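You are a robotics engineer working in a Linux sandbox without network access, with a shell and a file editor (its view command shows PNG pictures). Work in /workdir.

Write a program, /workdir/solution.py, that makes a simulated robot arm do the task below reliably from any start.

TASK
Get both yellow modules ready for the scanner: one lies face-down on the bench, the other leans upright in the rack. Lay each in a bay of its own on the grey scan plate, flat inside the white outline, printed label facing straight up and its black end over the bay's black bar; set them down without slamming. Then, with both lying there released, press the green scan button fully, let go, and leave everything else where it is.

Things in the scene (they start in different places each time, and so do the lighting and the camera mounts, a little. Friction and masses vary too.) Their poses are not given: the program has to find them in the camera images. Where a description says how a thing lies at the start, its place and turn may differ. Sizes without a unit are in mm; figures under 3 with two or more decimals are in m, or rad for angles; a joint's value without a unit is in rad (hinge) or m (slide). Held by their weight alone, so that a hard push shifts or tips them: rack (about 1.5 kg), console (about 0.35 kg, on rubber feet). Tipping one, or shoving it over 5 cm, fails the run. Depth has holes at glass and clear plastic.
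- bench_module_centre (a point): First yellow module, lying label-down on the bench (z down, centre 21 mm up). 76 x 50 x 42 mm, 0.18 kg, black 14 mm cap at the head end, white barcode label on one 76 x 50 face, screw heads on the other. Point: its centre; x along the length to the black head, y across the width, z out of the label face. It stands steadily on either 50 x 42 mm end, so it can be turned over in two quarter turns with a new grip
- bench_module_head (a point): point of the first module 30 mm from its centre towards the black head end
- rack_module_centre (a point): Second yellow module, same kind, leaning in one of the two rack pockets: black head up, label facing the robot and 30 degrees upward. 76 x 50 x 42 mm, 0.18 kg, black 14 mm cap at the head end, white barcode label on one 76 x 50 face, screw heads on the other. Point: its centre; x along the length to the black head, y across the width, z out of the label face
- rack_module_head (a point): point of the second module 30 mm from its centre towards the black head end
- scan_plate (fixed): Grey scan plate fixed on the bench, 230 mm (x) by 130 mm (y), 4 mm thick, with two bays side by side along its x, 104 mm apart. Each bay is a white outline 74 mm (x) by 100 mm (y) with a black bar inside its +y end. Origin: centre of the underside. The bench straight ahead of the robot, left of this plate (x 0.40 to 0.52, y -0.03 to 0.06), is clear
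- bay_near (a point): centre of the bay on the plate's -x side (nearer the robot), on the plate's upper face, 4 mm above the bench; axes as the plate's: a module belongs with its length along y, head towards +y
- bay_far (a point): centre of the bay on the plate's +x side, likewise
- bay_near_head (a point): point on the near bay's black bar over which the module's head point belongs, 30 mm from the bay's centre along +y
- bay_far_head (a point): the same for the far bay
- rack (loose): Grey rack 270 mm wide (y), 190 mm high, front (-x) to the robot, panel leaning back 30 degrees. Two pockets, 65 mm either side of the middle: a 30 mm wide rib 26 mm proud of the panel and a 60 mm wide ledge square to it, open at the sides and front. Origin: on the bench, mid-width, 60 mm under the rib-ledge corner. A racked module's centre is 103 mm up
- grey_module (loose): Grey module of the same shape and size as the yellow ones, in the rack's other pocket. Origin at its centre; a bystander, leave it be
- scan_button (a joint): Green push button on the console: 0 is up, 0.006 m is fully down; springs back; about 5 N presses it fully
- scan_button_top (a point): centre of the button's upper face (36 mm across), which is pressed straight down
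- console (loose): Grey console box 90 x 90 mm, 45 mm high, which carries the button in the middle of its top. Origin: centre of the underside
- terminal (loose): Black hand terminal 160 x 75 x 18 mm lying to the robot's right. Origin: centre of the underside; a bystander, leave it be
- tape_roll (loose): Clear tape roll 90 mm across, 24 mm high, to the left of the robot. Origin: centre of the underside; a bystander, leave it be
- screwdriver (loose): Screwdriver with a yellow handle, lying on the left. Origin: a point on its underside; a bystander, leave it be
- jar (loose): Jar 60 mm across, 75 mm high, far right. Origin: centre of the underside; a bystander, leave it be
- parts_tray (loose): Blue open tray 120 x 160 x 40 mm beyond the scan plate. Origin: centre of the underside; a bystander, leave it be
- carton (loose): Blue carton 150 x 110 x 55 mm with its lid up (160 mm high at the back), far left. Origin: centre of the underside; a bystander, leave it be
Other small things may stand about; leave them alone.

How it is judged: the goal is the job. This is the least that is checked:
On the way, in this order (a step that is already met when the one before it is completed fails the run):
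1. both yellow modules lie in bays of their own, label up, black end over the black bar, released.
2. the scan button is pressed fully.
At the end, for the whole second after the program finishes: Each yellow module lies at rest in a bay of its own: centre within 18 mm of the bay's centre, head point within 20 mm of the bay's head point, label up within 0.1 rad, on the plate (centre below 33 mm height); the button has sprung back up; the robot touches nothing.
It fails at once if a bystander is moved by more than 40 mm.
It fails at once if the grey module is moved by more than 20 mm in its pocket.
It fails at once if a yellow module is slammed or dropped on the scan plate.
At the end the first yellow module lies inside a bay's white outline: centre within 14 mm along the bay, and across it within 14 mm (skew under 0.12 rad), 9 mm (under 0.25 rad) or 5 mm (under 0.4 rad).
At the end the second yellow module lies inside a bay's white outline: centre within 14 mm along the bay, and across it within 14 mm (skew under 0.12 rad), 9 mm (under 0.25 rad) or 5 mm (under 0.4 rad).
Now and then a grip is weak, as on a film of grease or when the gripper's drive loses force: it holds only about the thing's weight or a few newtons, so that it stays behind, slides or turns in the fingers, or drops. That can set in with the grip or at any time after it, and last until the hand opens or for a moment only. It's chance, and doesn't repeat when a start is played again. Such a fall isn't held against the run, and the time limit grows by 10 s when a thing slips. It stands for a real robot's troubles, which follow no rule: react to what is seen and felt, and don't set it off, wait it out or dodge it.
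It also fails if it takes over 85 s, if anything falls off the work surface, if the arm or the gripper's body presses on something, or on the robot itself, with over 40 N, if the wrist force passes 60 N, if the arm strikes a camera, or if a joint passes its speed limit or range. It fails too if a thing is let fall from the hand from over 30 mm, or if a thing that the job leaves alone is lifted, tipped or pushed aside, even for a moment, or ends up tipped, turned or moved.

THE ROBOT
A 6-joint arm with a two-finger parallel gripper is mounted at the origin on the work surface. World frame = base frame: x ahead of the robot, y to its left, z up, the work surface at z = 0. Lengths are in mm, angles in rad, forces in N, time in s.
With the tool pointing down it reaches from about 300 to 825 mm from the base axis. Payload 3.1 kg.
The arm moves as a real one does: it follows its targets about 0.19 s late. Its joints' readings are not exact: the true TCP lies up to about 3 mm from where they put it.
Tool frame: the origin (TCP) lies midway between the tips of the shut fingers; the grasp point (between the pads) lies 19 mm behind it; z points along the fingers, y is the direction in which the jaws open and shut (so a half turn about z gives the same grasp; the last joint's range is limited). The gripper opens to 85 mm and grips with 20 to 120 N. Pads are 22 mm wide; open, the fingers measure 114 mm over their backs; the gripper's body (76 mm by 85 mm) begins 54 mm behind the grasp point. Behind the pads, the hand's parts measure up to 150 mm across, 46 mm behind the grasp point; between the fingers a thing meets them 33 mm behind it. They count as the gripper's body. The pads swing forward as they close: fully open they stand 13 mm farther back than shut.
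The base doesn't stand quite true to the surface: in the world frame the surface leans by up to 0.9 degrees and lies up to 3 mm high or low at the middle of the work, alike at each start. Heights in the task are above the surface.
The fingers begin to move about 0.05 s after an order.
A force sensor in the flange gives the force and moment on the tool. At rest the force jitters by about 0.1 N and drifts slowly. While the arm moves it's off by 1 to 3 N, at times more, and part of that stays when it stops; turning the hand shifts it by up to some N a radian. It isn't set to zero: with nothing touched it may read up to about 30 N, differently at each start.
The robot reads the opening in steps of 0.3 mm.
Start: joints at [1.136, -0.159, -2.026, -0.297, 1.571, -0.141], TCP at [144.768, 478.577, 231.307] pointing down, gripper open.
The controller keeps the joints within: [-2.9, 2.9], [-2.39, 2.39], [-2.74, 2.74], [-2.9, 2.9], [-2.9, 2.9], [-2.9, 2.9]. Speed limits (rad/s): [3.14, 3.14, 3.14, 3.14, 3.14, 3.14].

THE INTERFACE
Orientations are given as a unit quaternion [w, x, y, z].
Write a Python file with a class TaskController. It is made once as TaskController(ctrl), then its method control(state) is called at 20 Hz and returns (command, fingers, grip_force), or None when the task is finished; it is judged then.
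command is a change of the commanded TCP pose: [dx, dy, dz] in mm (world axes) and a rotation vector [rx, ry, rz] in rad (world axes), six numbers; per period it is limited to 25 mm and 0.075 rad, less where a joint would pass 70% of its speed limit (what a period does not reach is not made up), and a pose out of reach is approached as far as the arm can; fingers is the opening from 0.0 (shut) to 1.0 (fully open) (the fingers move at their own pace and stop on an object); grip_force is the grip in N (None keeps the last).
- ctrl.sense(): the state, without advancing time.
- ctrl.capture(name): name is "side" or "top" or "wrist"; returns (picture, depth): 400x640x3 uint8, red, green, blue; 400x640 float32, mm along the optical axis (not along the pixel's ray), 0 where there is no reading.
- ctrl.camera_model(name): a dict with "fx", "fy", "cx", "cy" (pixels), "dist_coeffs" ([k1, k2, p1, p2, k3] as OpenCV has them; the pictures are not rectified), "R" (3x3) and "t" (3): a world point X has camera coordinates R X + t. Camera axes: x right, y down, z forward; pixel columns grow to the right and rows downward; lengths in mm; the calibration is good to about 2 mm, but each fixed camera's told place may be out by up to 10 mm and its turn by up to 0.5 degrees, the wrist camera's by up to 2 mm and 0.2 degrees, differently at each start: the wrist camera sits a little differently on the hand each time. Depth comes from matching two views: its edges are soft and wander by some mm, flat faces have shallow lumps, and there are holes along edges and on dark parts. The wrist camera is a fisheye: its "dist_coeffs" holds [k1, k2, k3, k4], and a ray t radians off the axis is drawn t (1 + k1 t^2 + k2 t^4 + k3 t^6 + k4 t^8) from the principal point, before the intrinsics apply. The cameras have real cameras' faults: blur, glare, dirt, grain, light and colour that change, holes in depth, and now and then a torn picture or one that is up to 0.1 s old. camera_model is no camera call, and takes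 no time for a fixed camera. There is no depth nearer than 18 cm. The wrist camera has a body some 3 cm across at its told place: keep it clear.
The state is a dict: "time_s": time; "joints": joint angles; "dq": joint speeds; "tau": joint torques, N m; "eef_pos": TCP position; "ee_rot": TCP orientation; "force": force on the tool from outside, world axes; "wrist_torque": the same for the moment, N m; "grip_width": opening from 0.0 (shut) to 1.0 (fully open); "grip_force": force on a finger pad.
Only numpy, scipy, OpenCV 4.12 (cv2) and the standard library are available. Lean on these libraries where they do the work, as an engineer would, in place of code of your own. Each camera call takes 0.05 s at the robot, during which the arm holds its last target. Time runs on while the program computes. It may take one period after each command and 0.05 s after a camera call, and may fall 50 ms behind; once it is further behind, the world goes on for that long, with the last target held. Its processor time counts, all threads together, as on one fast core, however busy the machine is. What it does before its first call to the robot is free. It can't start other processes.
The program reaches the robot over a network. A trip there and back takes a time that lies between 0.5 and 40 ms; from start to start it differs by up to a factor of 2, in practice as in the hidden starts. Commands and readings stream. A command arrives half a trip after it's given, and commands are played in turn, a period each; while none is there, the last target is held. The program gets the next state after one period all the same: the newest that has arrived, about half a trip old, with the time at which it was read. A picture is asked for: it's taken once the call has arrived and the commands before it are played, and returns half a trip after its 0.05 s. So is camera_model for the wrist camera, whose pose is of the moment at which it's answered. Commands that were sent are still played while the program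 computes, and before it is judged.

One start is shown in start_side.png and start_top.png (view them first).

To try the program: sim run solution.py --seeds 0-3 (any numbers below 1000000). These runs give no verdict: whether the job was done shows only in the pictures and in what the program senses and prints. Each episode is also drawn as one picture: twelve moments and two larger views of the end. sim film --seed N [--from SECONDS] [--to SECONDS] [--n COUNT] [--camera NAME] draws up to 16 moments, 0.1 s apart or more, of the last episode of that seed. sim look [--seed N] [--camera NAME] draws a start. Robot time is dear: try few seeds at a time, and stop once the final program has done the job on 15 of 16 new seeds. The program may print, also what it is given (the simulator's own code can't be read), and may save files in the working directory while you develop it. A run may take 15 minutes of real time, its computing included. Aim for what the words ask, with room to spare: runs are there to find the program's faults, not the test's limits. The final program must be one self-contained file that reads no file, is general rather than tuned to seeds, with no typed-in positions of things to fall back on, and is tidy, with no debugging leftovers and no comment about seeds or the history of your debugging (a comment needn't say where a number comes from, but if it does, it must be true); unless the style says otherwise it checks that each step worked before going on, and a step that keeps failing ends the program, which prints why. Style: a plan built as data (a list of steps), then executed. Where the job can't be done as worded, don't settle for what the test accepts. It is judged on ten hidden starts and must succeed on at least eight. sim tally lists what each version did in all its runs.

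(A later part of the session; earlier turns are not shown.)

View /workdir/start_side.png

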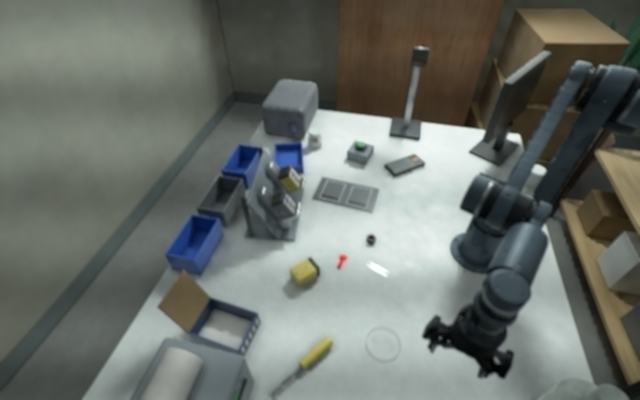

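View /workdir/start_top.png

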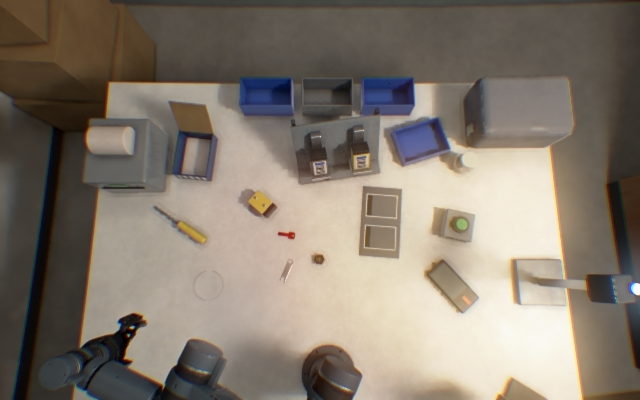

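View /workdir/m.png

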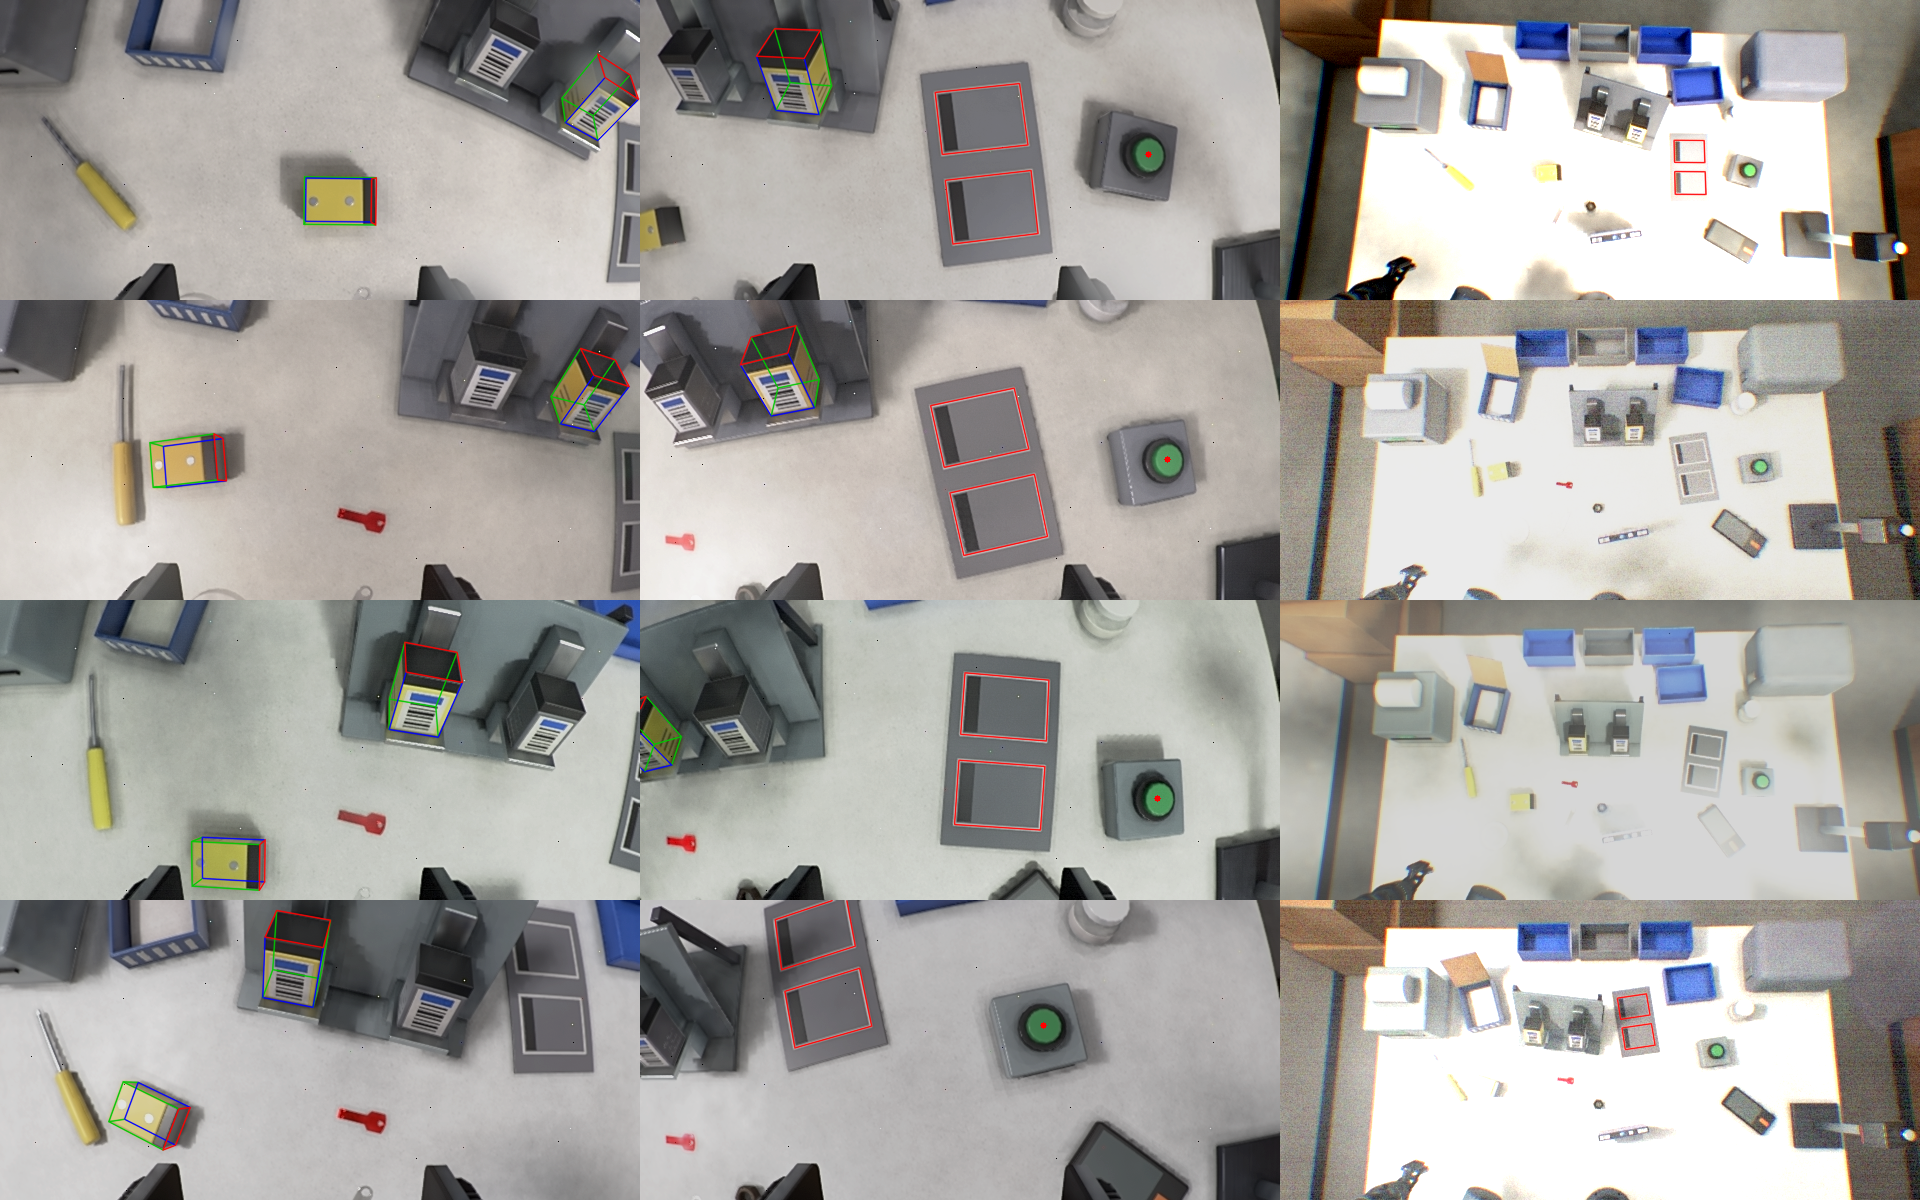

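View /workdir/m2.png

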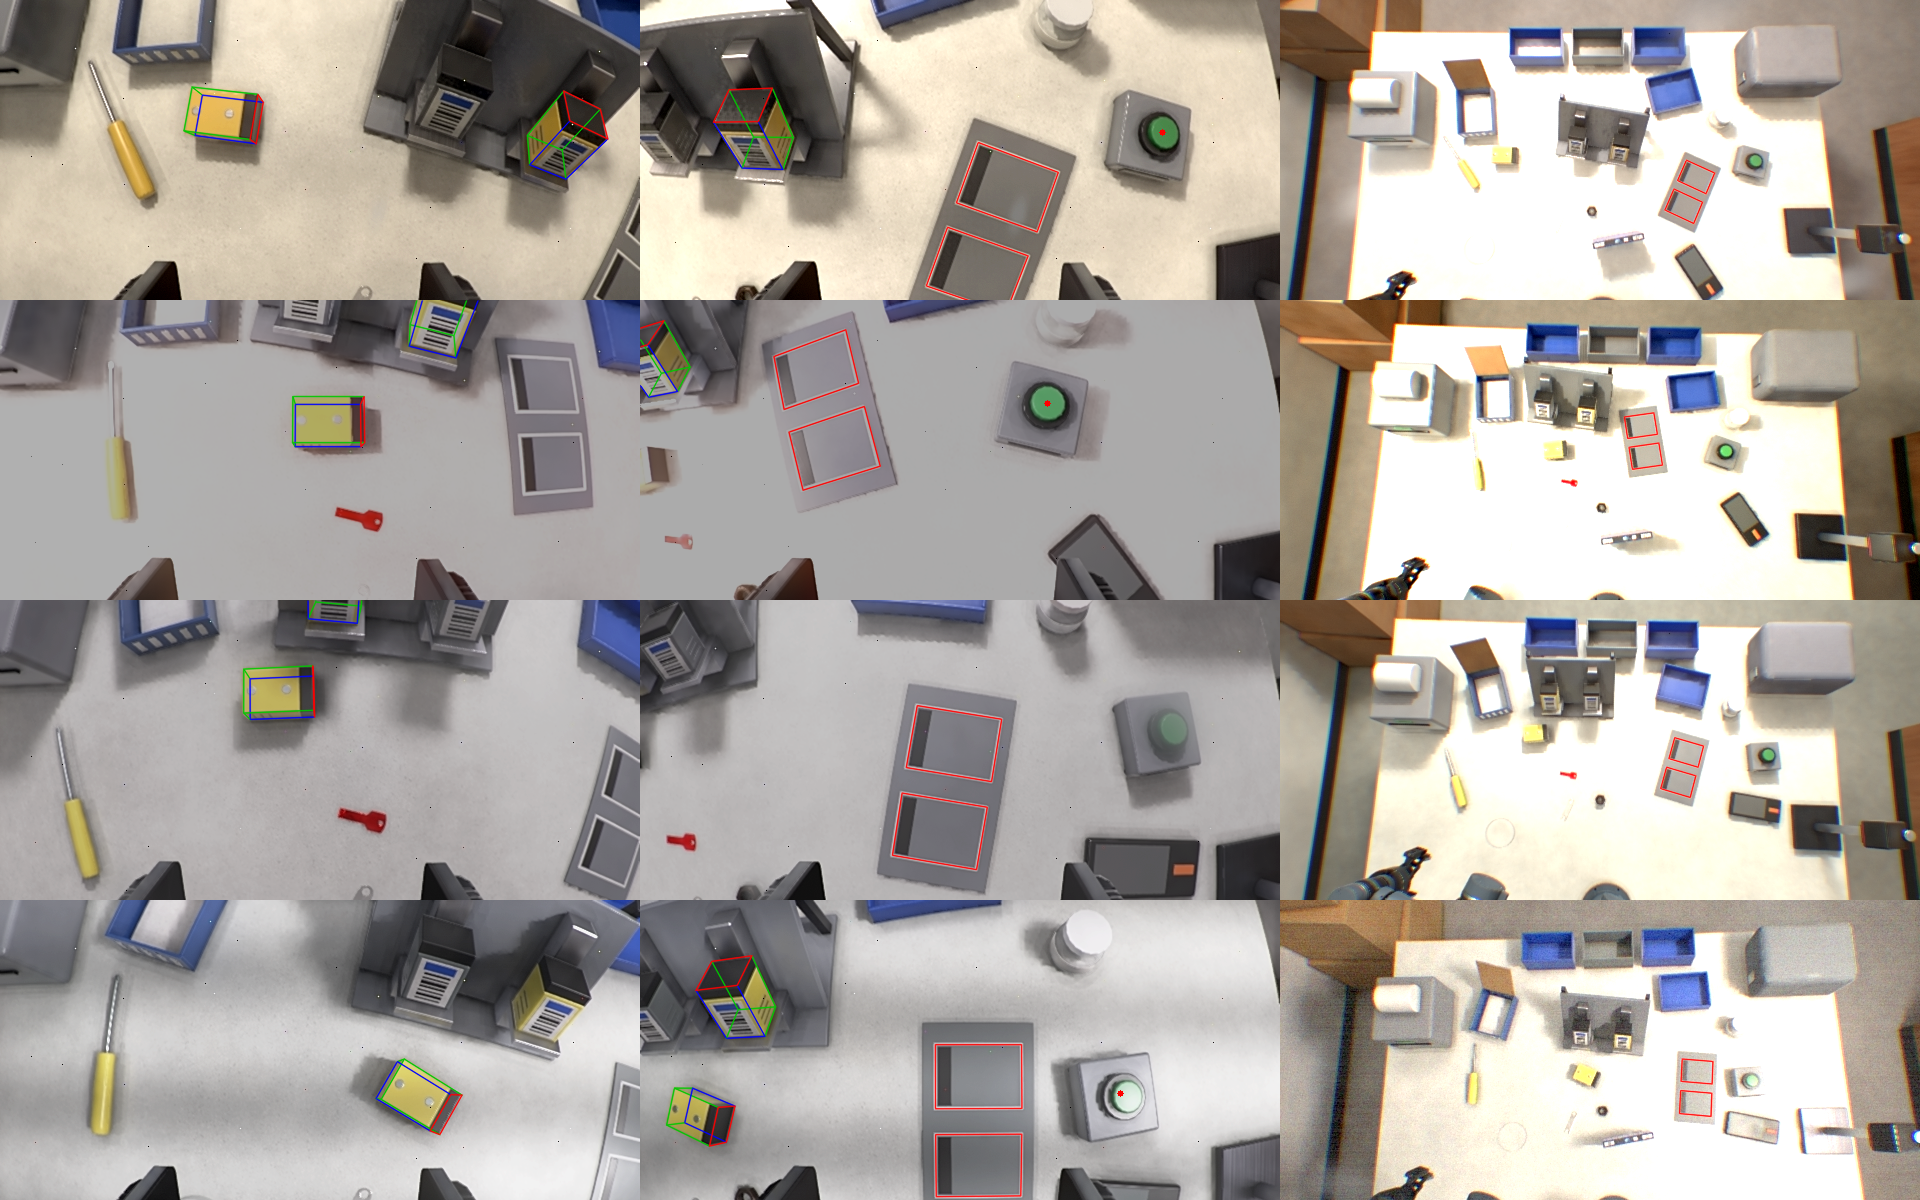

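```bash
cd /workdir; cat > dev/t2.py <<'EOF'
import sys,time; sys.path.insert(0,'dev'); sys.path.insert(0,'.')
from t1 import *
rows=[]
of=Sighting.fit
def f(s,e):
    r=of(s,e); print('  fit',round(r[0],2),r[1][:3,3],r[1][:3,0],r[1][:3,2],[round(s.cost(g),2) for g in sorted(s.guesses(),key=s.cost)[:4]]); return r
Sighting.fit=f
for s in (13,21,27,16):
    log,pics=pickle.load(open(f'data/sv{s}.pkl','rb')); print(s)
    LW=Lens(pics[2][3],True); W=[View(*p[1:4],LW) for p in pics[2:]]; b=Bench(W)
    for v in W: find_modules(v,b)
    r=[]
    for v in W:
        im=v.picture[...,::-1].copy(); im[v.yellow]=(0,0,255); im[v.green]=(255,0,0); im[~v.solid]//=3; r.append(im[:280])
    rows.append(np.hstack(r))
cv2.imwrite('m.png',np.vstack(rows))
EOF
export OPENBLAS_NUM_THREADS=1; python3 dev/t2.py
```

View /workdir/m.png

```text
13
  fit -0.18 [403.289 382.91   21.848] [-0.309 -0.951 -0.008] [-0.04   0.021 -0.999] [np.float64(-0.13), np.float64(-0.08), np.float64(-0.06), np.float64(0.01)]
  fit -0.28 [570.509 222.341 103.581] [ 0.522 -0.078  0.849] [-0.847  0.074  0.527] [np.float64(-0.24), np.float64(0.0), np.float64(0.11), np.float64(0.12)]
21
  fit -0.25 [524.428 303.524  20.343] [-0.052 -0.998 -0.021] [ 0.041  0.019 -0.999] [np.float64(-0.19), np.float64(-0.15), np.float64(-0.12), np.float64(0.02)]
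  fit -0.16 [533.007 -61.371 100.93 ] [ 0.516 -0.106  0.85 ] [-0.836  0.155  0.526] [np.float64(0.78), np.float64(0.78), np.float64(0.83), np.float64(0.86)]
  fit -0.15 [531.266 -62.102 101.115] [ 0.519 -0.09   0.85 ] [-0.841  0.124  0.526] [np.float64(0.27), np.float64(0.35), np.float64(0.4), np.float64(0.43)]
27
  fit -0.26 [555.404 243.109  18.911] [ 0.126 -0.992 -0.015] [ 0.018  0.017 -1.   ] [np.float64(-0.2), np.float64(-0.15), np.float64(-0.12), np.float64(0.01)]
  fit -0.31 [662.386 191.66  100.618] [0.628 0.054 0.777] [-0.778  0.093  0.622] [np.float64(1.03), np.float64(1.05), np.float64(1.07), np.float64(1.12)]
16
  fit -0.3 [454.783  76.71   19.379] [-0.416 -0.909  0.004] [ 0.014 -0.01  -1.   ] [np.float64(-0.27), np.float64(-0.2), np.float64(-0.17), np.float64(-0.04)]
  fit 0.02 [572.876 -36.955  99.223] [ 0.5   -0.071  0.863] [-0.109 -0.994 -0.019] [np.float64(0.34), np.float64(0.36), np.float64(0.4), np.float64(0.43)]
  fit -0.2 [567.852 -41.394 101.099] [ 0.527 -0.048  0.849] [-0.843  0.098  0.529] [np.float64(0.19), np.float64(0.24), np.float64(0.32), np.float64(0.36)]
  fit -0.28 [452.639  76.26   18.62 ] [-0.409 -0.912 -0.024] [-0.023  0.036 -0.999] [np.float64(-0.22), np.float64(-0.12), np.float64(-0.11), np.float64(0.01)]
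```

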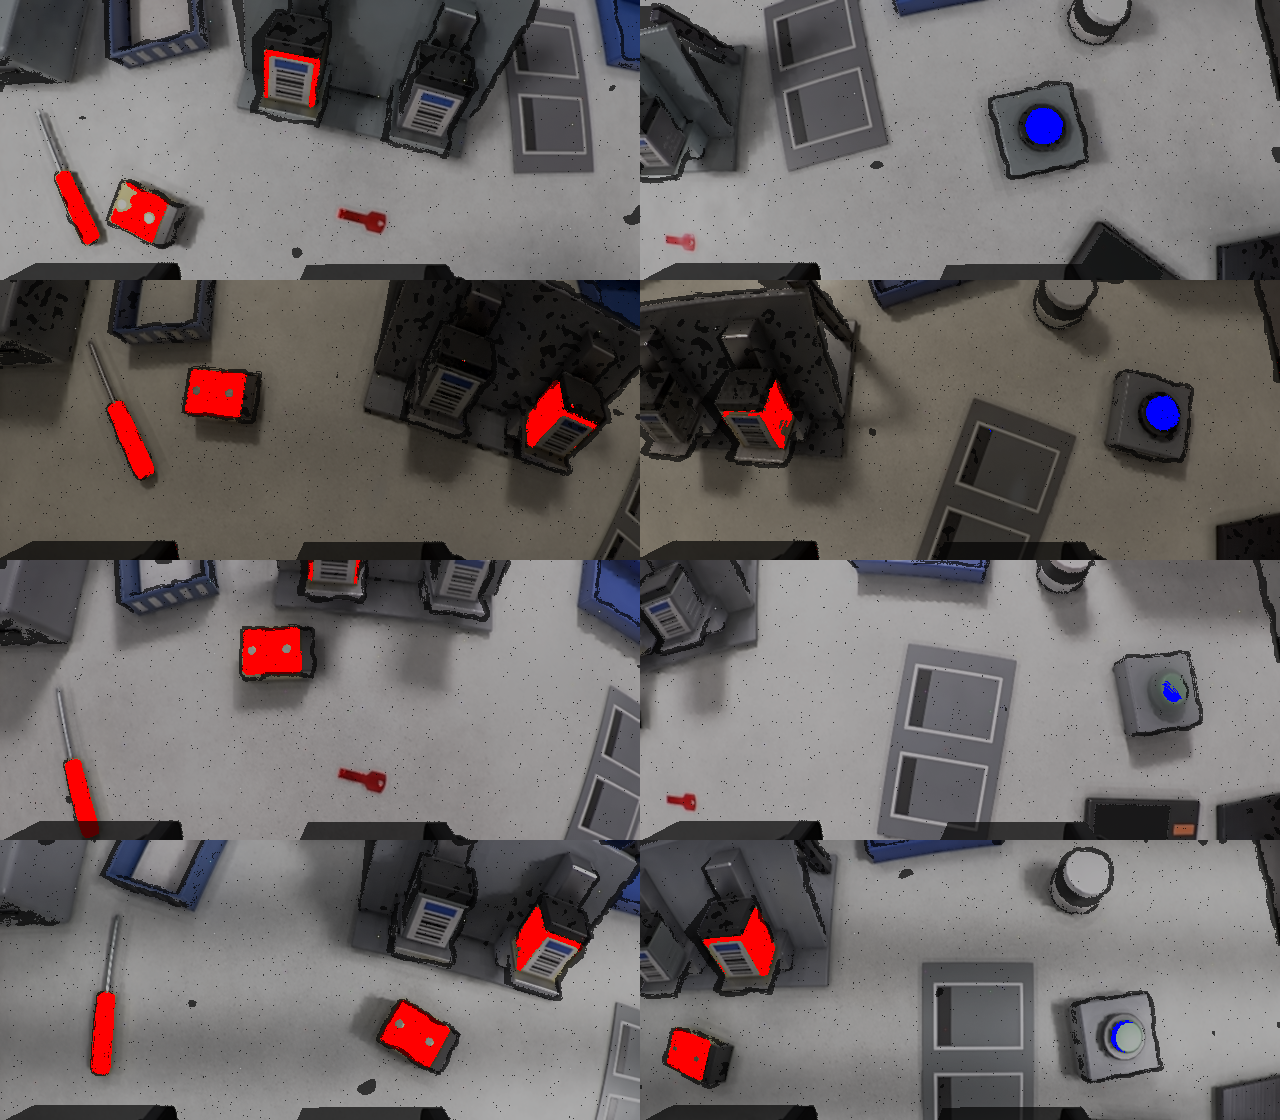

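```bash
cd /workdir; python3 - <<'EOF'
import re
s=open('solution.py').read()
def rep(a,b):
    global s
    assert s.count(a)==1,a
    s=s.replace(a,b)
def between(a,b,new):
    global s
    i=s.index(a); j=s.index(b,i); s=s[:i]+new+s[j:]
rep("> 0.22 * np.maximum(red, green) + 0.03)","> 0.09 * np.maximum(red, green) + 0.04)")
rep("> 0.1 * green + 0.02","> 0.04 * green + 0.02")
rep('def plate_template(frame, cell, size):\n    """The plate\'s brightness on a square grid, with the plate at a 2 x 3 frame (mm from the middle)."""',
    'def plate_template(yaw, cell, size):\n    """The plate\'s brightness on a square grid with rows along x and columns along y."""')
rep("np.degrees(frame)","np.degrees(yaw)")
rep("cv2.matchTemplate(np.clip(detail, -0.3, 0.3), template, cv2.TM_CCORR) / np.sum(template**2)",
    "cv2.matchTemplate(detail, template, cv2.TM_CCORR_NORMED)")
rep("""    detail = plan_view(view, bench, middle, cell, size + 2 * slack)
""","""    detail = np.clip(plan_view(view, bench, middle, cell, size + 2 * slack), -0.3, 0.3)
    detail[::2, ::2] += 0.01  # so that a blank region matches nothing
""")
rep("if score > 0.25 else","if score > 0.35 else")
between('def find_button','# ---------------------------------------------------------------- finding the modules','''def find_button(view, bench):
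    """Centre of the button's upper face, or None. Green finds it; depth gives its outline."""
    heights = bench.height(view.points)
    green = view.solid & view.green & (heights > 52) & (heights < 80)
    count, labels, stats, _ = cv2.connectedComponentsWithStats(green.astype(np.uint8))
    raised_points = view.points[view.solid & (heights > 50)]
    for label in 1 + np.argsort(-stats[1:, cv2.CC_STAT_AREA])[:4]:
        seed = view.points[labels == label]
        near = raised_points[np.linalg.norm(raised_points[:, :2] - seed[:, :2].mean(0), axis=1) < 42]
        if len(seed) < 15 or len(near) < 100:
            continue
        face = near[near[:, 2] > np.percentile(near[:, 2], 90) - 4.5]
        moments = cv2.moments(cv2.convexHull(np.ascontiguousarray(face[:, :2])))
        if abs(np.sqrt(moments["m00"] / np.pi) - BUTTON_RADIUS) < 5:
            return np.array([moments["m10"] / moments["m00"], moments["m01"] / moments["m00"], np.median(face[:, 2])])
    return None


''')
rep("    count, labels, stats, _ = cv2.connectedComponentsWithStats(green","    _, labels, stats, _ = cv2.connectedComponentsWithStats(green")
between('    def guesses(self):','    def refine(self, module','''    def guesses(self):
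        """Poses with a face in the patch's main plane: for each way round, the best of four corners."""
        points = self.surface[::1 + len(self.surface) // 600]
        middle, normal, inliers = main_plane(points)
        normal = normal * np.sign(normal @ (self.origin - middle))
        axes = Rotation.align_vectors([normal], [UP])[0].as_matrix()
        angle = np.radians(cv2.minAreaRect(((points - middle) @ axes)[:, :2].astype(np.float32))[2])
        if np.sum(~inliers) > 80:
            second = main_plane(points[~inliers])[1] @ axes
            if abs(second[2]) < 0.3:
                angle = np.arctan2(second[1], second[0])
        axes = axes @ turn(angle * UP)
        low, high = np.percentile((points - middle) @ axes, [1, 99], axis=0)
        body_centre = np.array([(CAP_START - HALF[0]) / 2, 0, 0])
        guesses = []
        for box in BOX_TURNS:
            half = np.abs(box) @ (HALF + body_centre)
            centres = itertools.product(*zip((low + half - 1)[:2], (high - half + 1)[:2]), [-half[2]])
            poses = [pose(axes @ box, middle + axes @ (centre - box @ body_centre)) for centre in centres]
            guesses.append(min(((self.cost(guess), guess) for guess in poses), key=lambda guess: guess[0]))
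        return [guess for _, guess in sorted(guesses, key=lambda guess: guess[0])]

''')
rep('''        starts = sorted(self.guesses(), key=self.cost)[:3]
        fits = [self.refine(start, 50) for start in starts + expected]
        if not fits:
            return np.inf, None
''','''        fits = [self.refine(start, 50) for start in self.guesses()[:3] + expected]
''')
rep('class Sighting:','''def main_plane(points):
    """Middle, normal and inliers of the plane that holds most of the points."""
    a, b, c = points[np.random.default_rng(0).integers(len(points), size=(3, 120))]
    normals = np.cross(b - a, c - a)
    inliers = np.abs(normals @ points.T - np.sum(normals * a, 1)[:, None]) < 1.5 * np.linalg.norm(
        normals, axis=1, keepdims=True)
    inliers = inliers[inliers.sum(1).argmax()]
    middle = points[inliers].mean(0)
    return middle, np.linalg.svd(points[inliers] - middle, full_matrices=False)[2][2], inliers


class Sighting:''')
open('solution.py','w').write(s)
EOF
sed -i 's/sorted(s.guesses(),key=s.cost)/s.guesses()/' dev/t2.py; export OPENBLAS_NUM_THREADS=1; python3 dev/t1.py; python3 dev/t2.py
```

View /workdir/m.png

```text
8 [-4.855  3.832  0.995] times [0.037 0.014 0.062 0.048 0.539] btn [ 468.93  -467.697   64.299]
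  plate (array([ 478.952, -293.557,    1.545]), np.float64(0.025))
  plate (array([ 475.952, -298.557,    9.619]), np.float64(0.016))
   -0.3 [441.059 162.829  20.372] [ 0.106 -0.994  0.   ] [ 0. -0. -1.]
   -0.18 [ 585.046 -108.125  100.125] [ 0.51  -0.136  0.849] [-0.825  0.202  0.528]
   -0.15 [ 583.738 -110.014  100.733] [ 0.515 -0.134  0.847] [-0.821  0.208  0.532]
   -0.28 [440.093 162.154  15.116] [ 0.108 -0.994 -0.   ] [0.994 0.108 0.   ]
9 [-1.441  4.462  1.242] times [0.042 0.012 0.051 0.042 0.412] btn [ 461.213 -489.911   65.874]
  plate (array([ 468.947, -295.559,    3.248]), np.float64(0.118))
  plate (array([ 472.947, -289.559,   10.773]), np.float64(0.11))
   -0.33 [468.191 339.113  23.293] [ 0.204 -0.979  0.   ] [ 0.  0. -1.]
   -0.2 [588.088 -91.363 102.006] [ 0.526 -0.019  0.85 ] [-0.85   0.005  0.526]
   -0.24 [585.759 -95.067 102.324] [0.509 0.02  0.861] [-0.861 -0.002  0.509]
11 [-4.903  3.577  2.582] times [0.032 0.011 0.052 0.046 0.292] btn [ 419.631 -474.106   65.957]
  plate (array([ 490.934, -313.545,    3.053]), np.float64(-0.168))
  plate (array([ 479.934, -313.545,   -0.233]), np.float64(-0.176))
   -0.28 [360.66  280.981  22.577] [ 0.052 -0.999  0.   ] [ 0. -0. -1.]
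   -0.1 [553.65  100.312 102.947] [ 0.523 -0.033  0.852] [-0.852 -0.002  0.523]
   -0.14 [551.208  96.465  99.679] [0.53  0.068 0.845] [-0.847 -0.004  0.531]
13 [ 0.945  4.543 -1.378] times [0.031 0.01  0.05  0.04  0.269] btn [ 506.779 -352.548   64.665]
  plate (array([ 616.938, -102.552,    2.74 ]), np.float64(0.135))
  plate (array([621.938, -95.552,   8.6  ]), np.float64(0.135))
   -0.27 [403.233 383.131  22.165] [-0.304 -0.953  0.   ] [-0. -0. -1.]
   -0.17 [570.104 222.221 103.374] [ 0.522 -0.077  0.849] [-0.845  0.085  0.528]
21 [-4.344  3.822  0.174] times [0.028 0.012 0.052 0.043 0.45 ] btn [ 492.001 -490.402   63.73 ]
  plate (array([ 400.933, -292.545,    1.314]), np.float64(-0.447))
  plate (array([ 404.933, -282.545,   10.103]), np.float64(-0.455))
   -0.27 [524.099 303.557  20.203] [-0.032 -0.999  0.   ] [ 0.  0. -1.]
   -0.12 [532.941 -61.185 100.825] [ 0.517 -0.107  0.849] [-0.838  0.142  0.528]
   -0.15 [530.907 -62.388 100.806] [ 0.511 -0.081  0.855] [-0.843  0.144  0.518]
24 [-0.787  5.357  1.128] times [0.031 0.011 0.05  0.041 0.329] btn [ 531.117 -359.553   65.64 ]
  plate (array([ 565.931, -105.552,    4.117]), np.float64(0.177))
  plate (array([554.931, -93.552,  -0.911]), np.float64(0.169))
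   -0.33 [526.299 186.297  22.065] [ 0.108 -0.994 -0.   ] [-0.  0. -1.]
   -0.18 [641.383  84.091 102.191] [ 0.545 -0.044  0.838] [-0.835  0.061  0.546]
   -0.32 [639.407  79.658 102.939] [ 0.517 -0.032  0.856] [-0.851  0.09   0.517]
27 [-4.764  3.731 -0.87 ] times [0.028 0.011 0.051 0.04  0.257] btn [ 495.143 -503.055   62.83 ]
  plate (array([ 454.94, -244.55,    0.05]), np.float64(-0.265))
  plate (array([ 459.94 , -247.55 ,    2.342]), np.float64(-0.265))
   -0.3 [554.677 244.907  19.051] [ 0.101 -0.995  0.   ] [-0. -0. -1.]
   -0.26 [651.946 204.652  88.639] [0.031 0.999 0.009] [-0.845  0.021  0.534]
16 [-5.521  4.454  0.789] times [0.028 0.01  0.049 0.041 0.549] btn [ 426.307 -436.316   64.284]
  plate (array([ 411.935, -277.548,    1.279]), np.float64(-0.097))
  plate (array([ 403.935, -285.548,    4.801]), np.float64(-0.105))
   -0.31 [454.547  76.241  19.37 ] [-0.403 -0.915 -0.   ] [ 0. -0. -1.]
   -0.2 [569.234 -40.388 101.053] [ 0.513 -0.086  0.854] [-0.852  0.067  0.519]
   -0.16 [567.714 -41.507 101.199] [ 0.524 -0.05   0.85 ] [-0.844  0.109  0.526]
   -0.25 [452.593  76.096  18.722] [-0.414 -0.91   0.   ] [ 0.  0. -1.]
13
  fit -0.27 [403.233 383.131  22.165] [-0.304 -0.952 -0.02 ] [-0.006  0.023 -1.   ] [np.float64(-0.1), np.float64(0.05), np.float64(0.06), np.float64(0.11)]
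  fit -0.17 [570.104 222.221 103.374] [ 0.522 -0.077  0.849] [-0.845  0.085  0.528] [np.float64(-0.07), np.float64(0.11), np.float64(0.23), np.float64(0.23)]
21
  fit -0.27 [524.099 303.557  20.203] [-0.032 -0.999 -0.024] [ 0.012  0.024 -1.   ] [np.float64(-0.24), np.float64(-0.11), np.float64(-0.08), np.float64(-0.01)]
  fit -0.12 [532.941 -61.185 100.825] [ 0.517 -0.107  0.849] [-0.838  0.142  0.528] [np.float64(0.28), np.float64(0.34), np.float64(0.36), np.float64(0.42)]
  fit -0.15 [530.907 -62.388 100.806] [ 0.511 -0.081  0.855] [-0.843  0.144  0.518] [np.float64(0.15), np.float64(0.29), np.float64(0.3), np.float64(0.35)]
27
  fit -0.3 [554.677 244.907  19.051] [ 0.101 -0.995 -0.01 ] [ 0.021  0.012 -1.   ] [np.float64(-0.22), np.float64(-0.03), np.float64(-0.03), np.float64(-0.01)]
  fit -0.26 [651.946 204.652  88.639] [0.031 0.999 0.009] [-0.845  0.021  0.534] [np.float64(0.58), np.float64(0.58), np.float64(0.59), np.float64(0.74)]
16
  fit -0.31 [454.547  76.241  19.37 ] [-0.403 -0.915 -0.003] [-0.008  0.006 -1.   ] [np.float64(-0.28), np.float64(-0.15), np.float64(-0.12), np.float64(-0.0)]
  fit -0.2 [569.234 -40.388 101.053] [ 0.513 -0.086  0.854] [-0.852  0.067  0.519] [np.float64(0.13), np.float64(0.28), np.float64(0.29), np.float64(0.29)]
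  fit -0.16 [567.714 -41.507 101.199] [ 0.524 -0.05   0.85 ] [-0.844  0.109  0.526] [np.float64(-0.02), np.float64(0.14), np.float64(0.14), np.float64(0.26)]
  fit -0.25 [452.593  76.096  18.722] [-0.414 -0.91  -0.029] [-0.001  0.032 -0.999] [np.float64(-0.18), np.float64(-0.01), np.float64(0.02), np.float64(0.07)]
```

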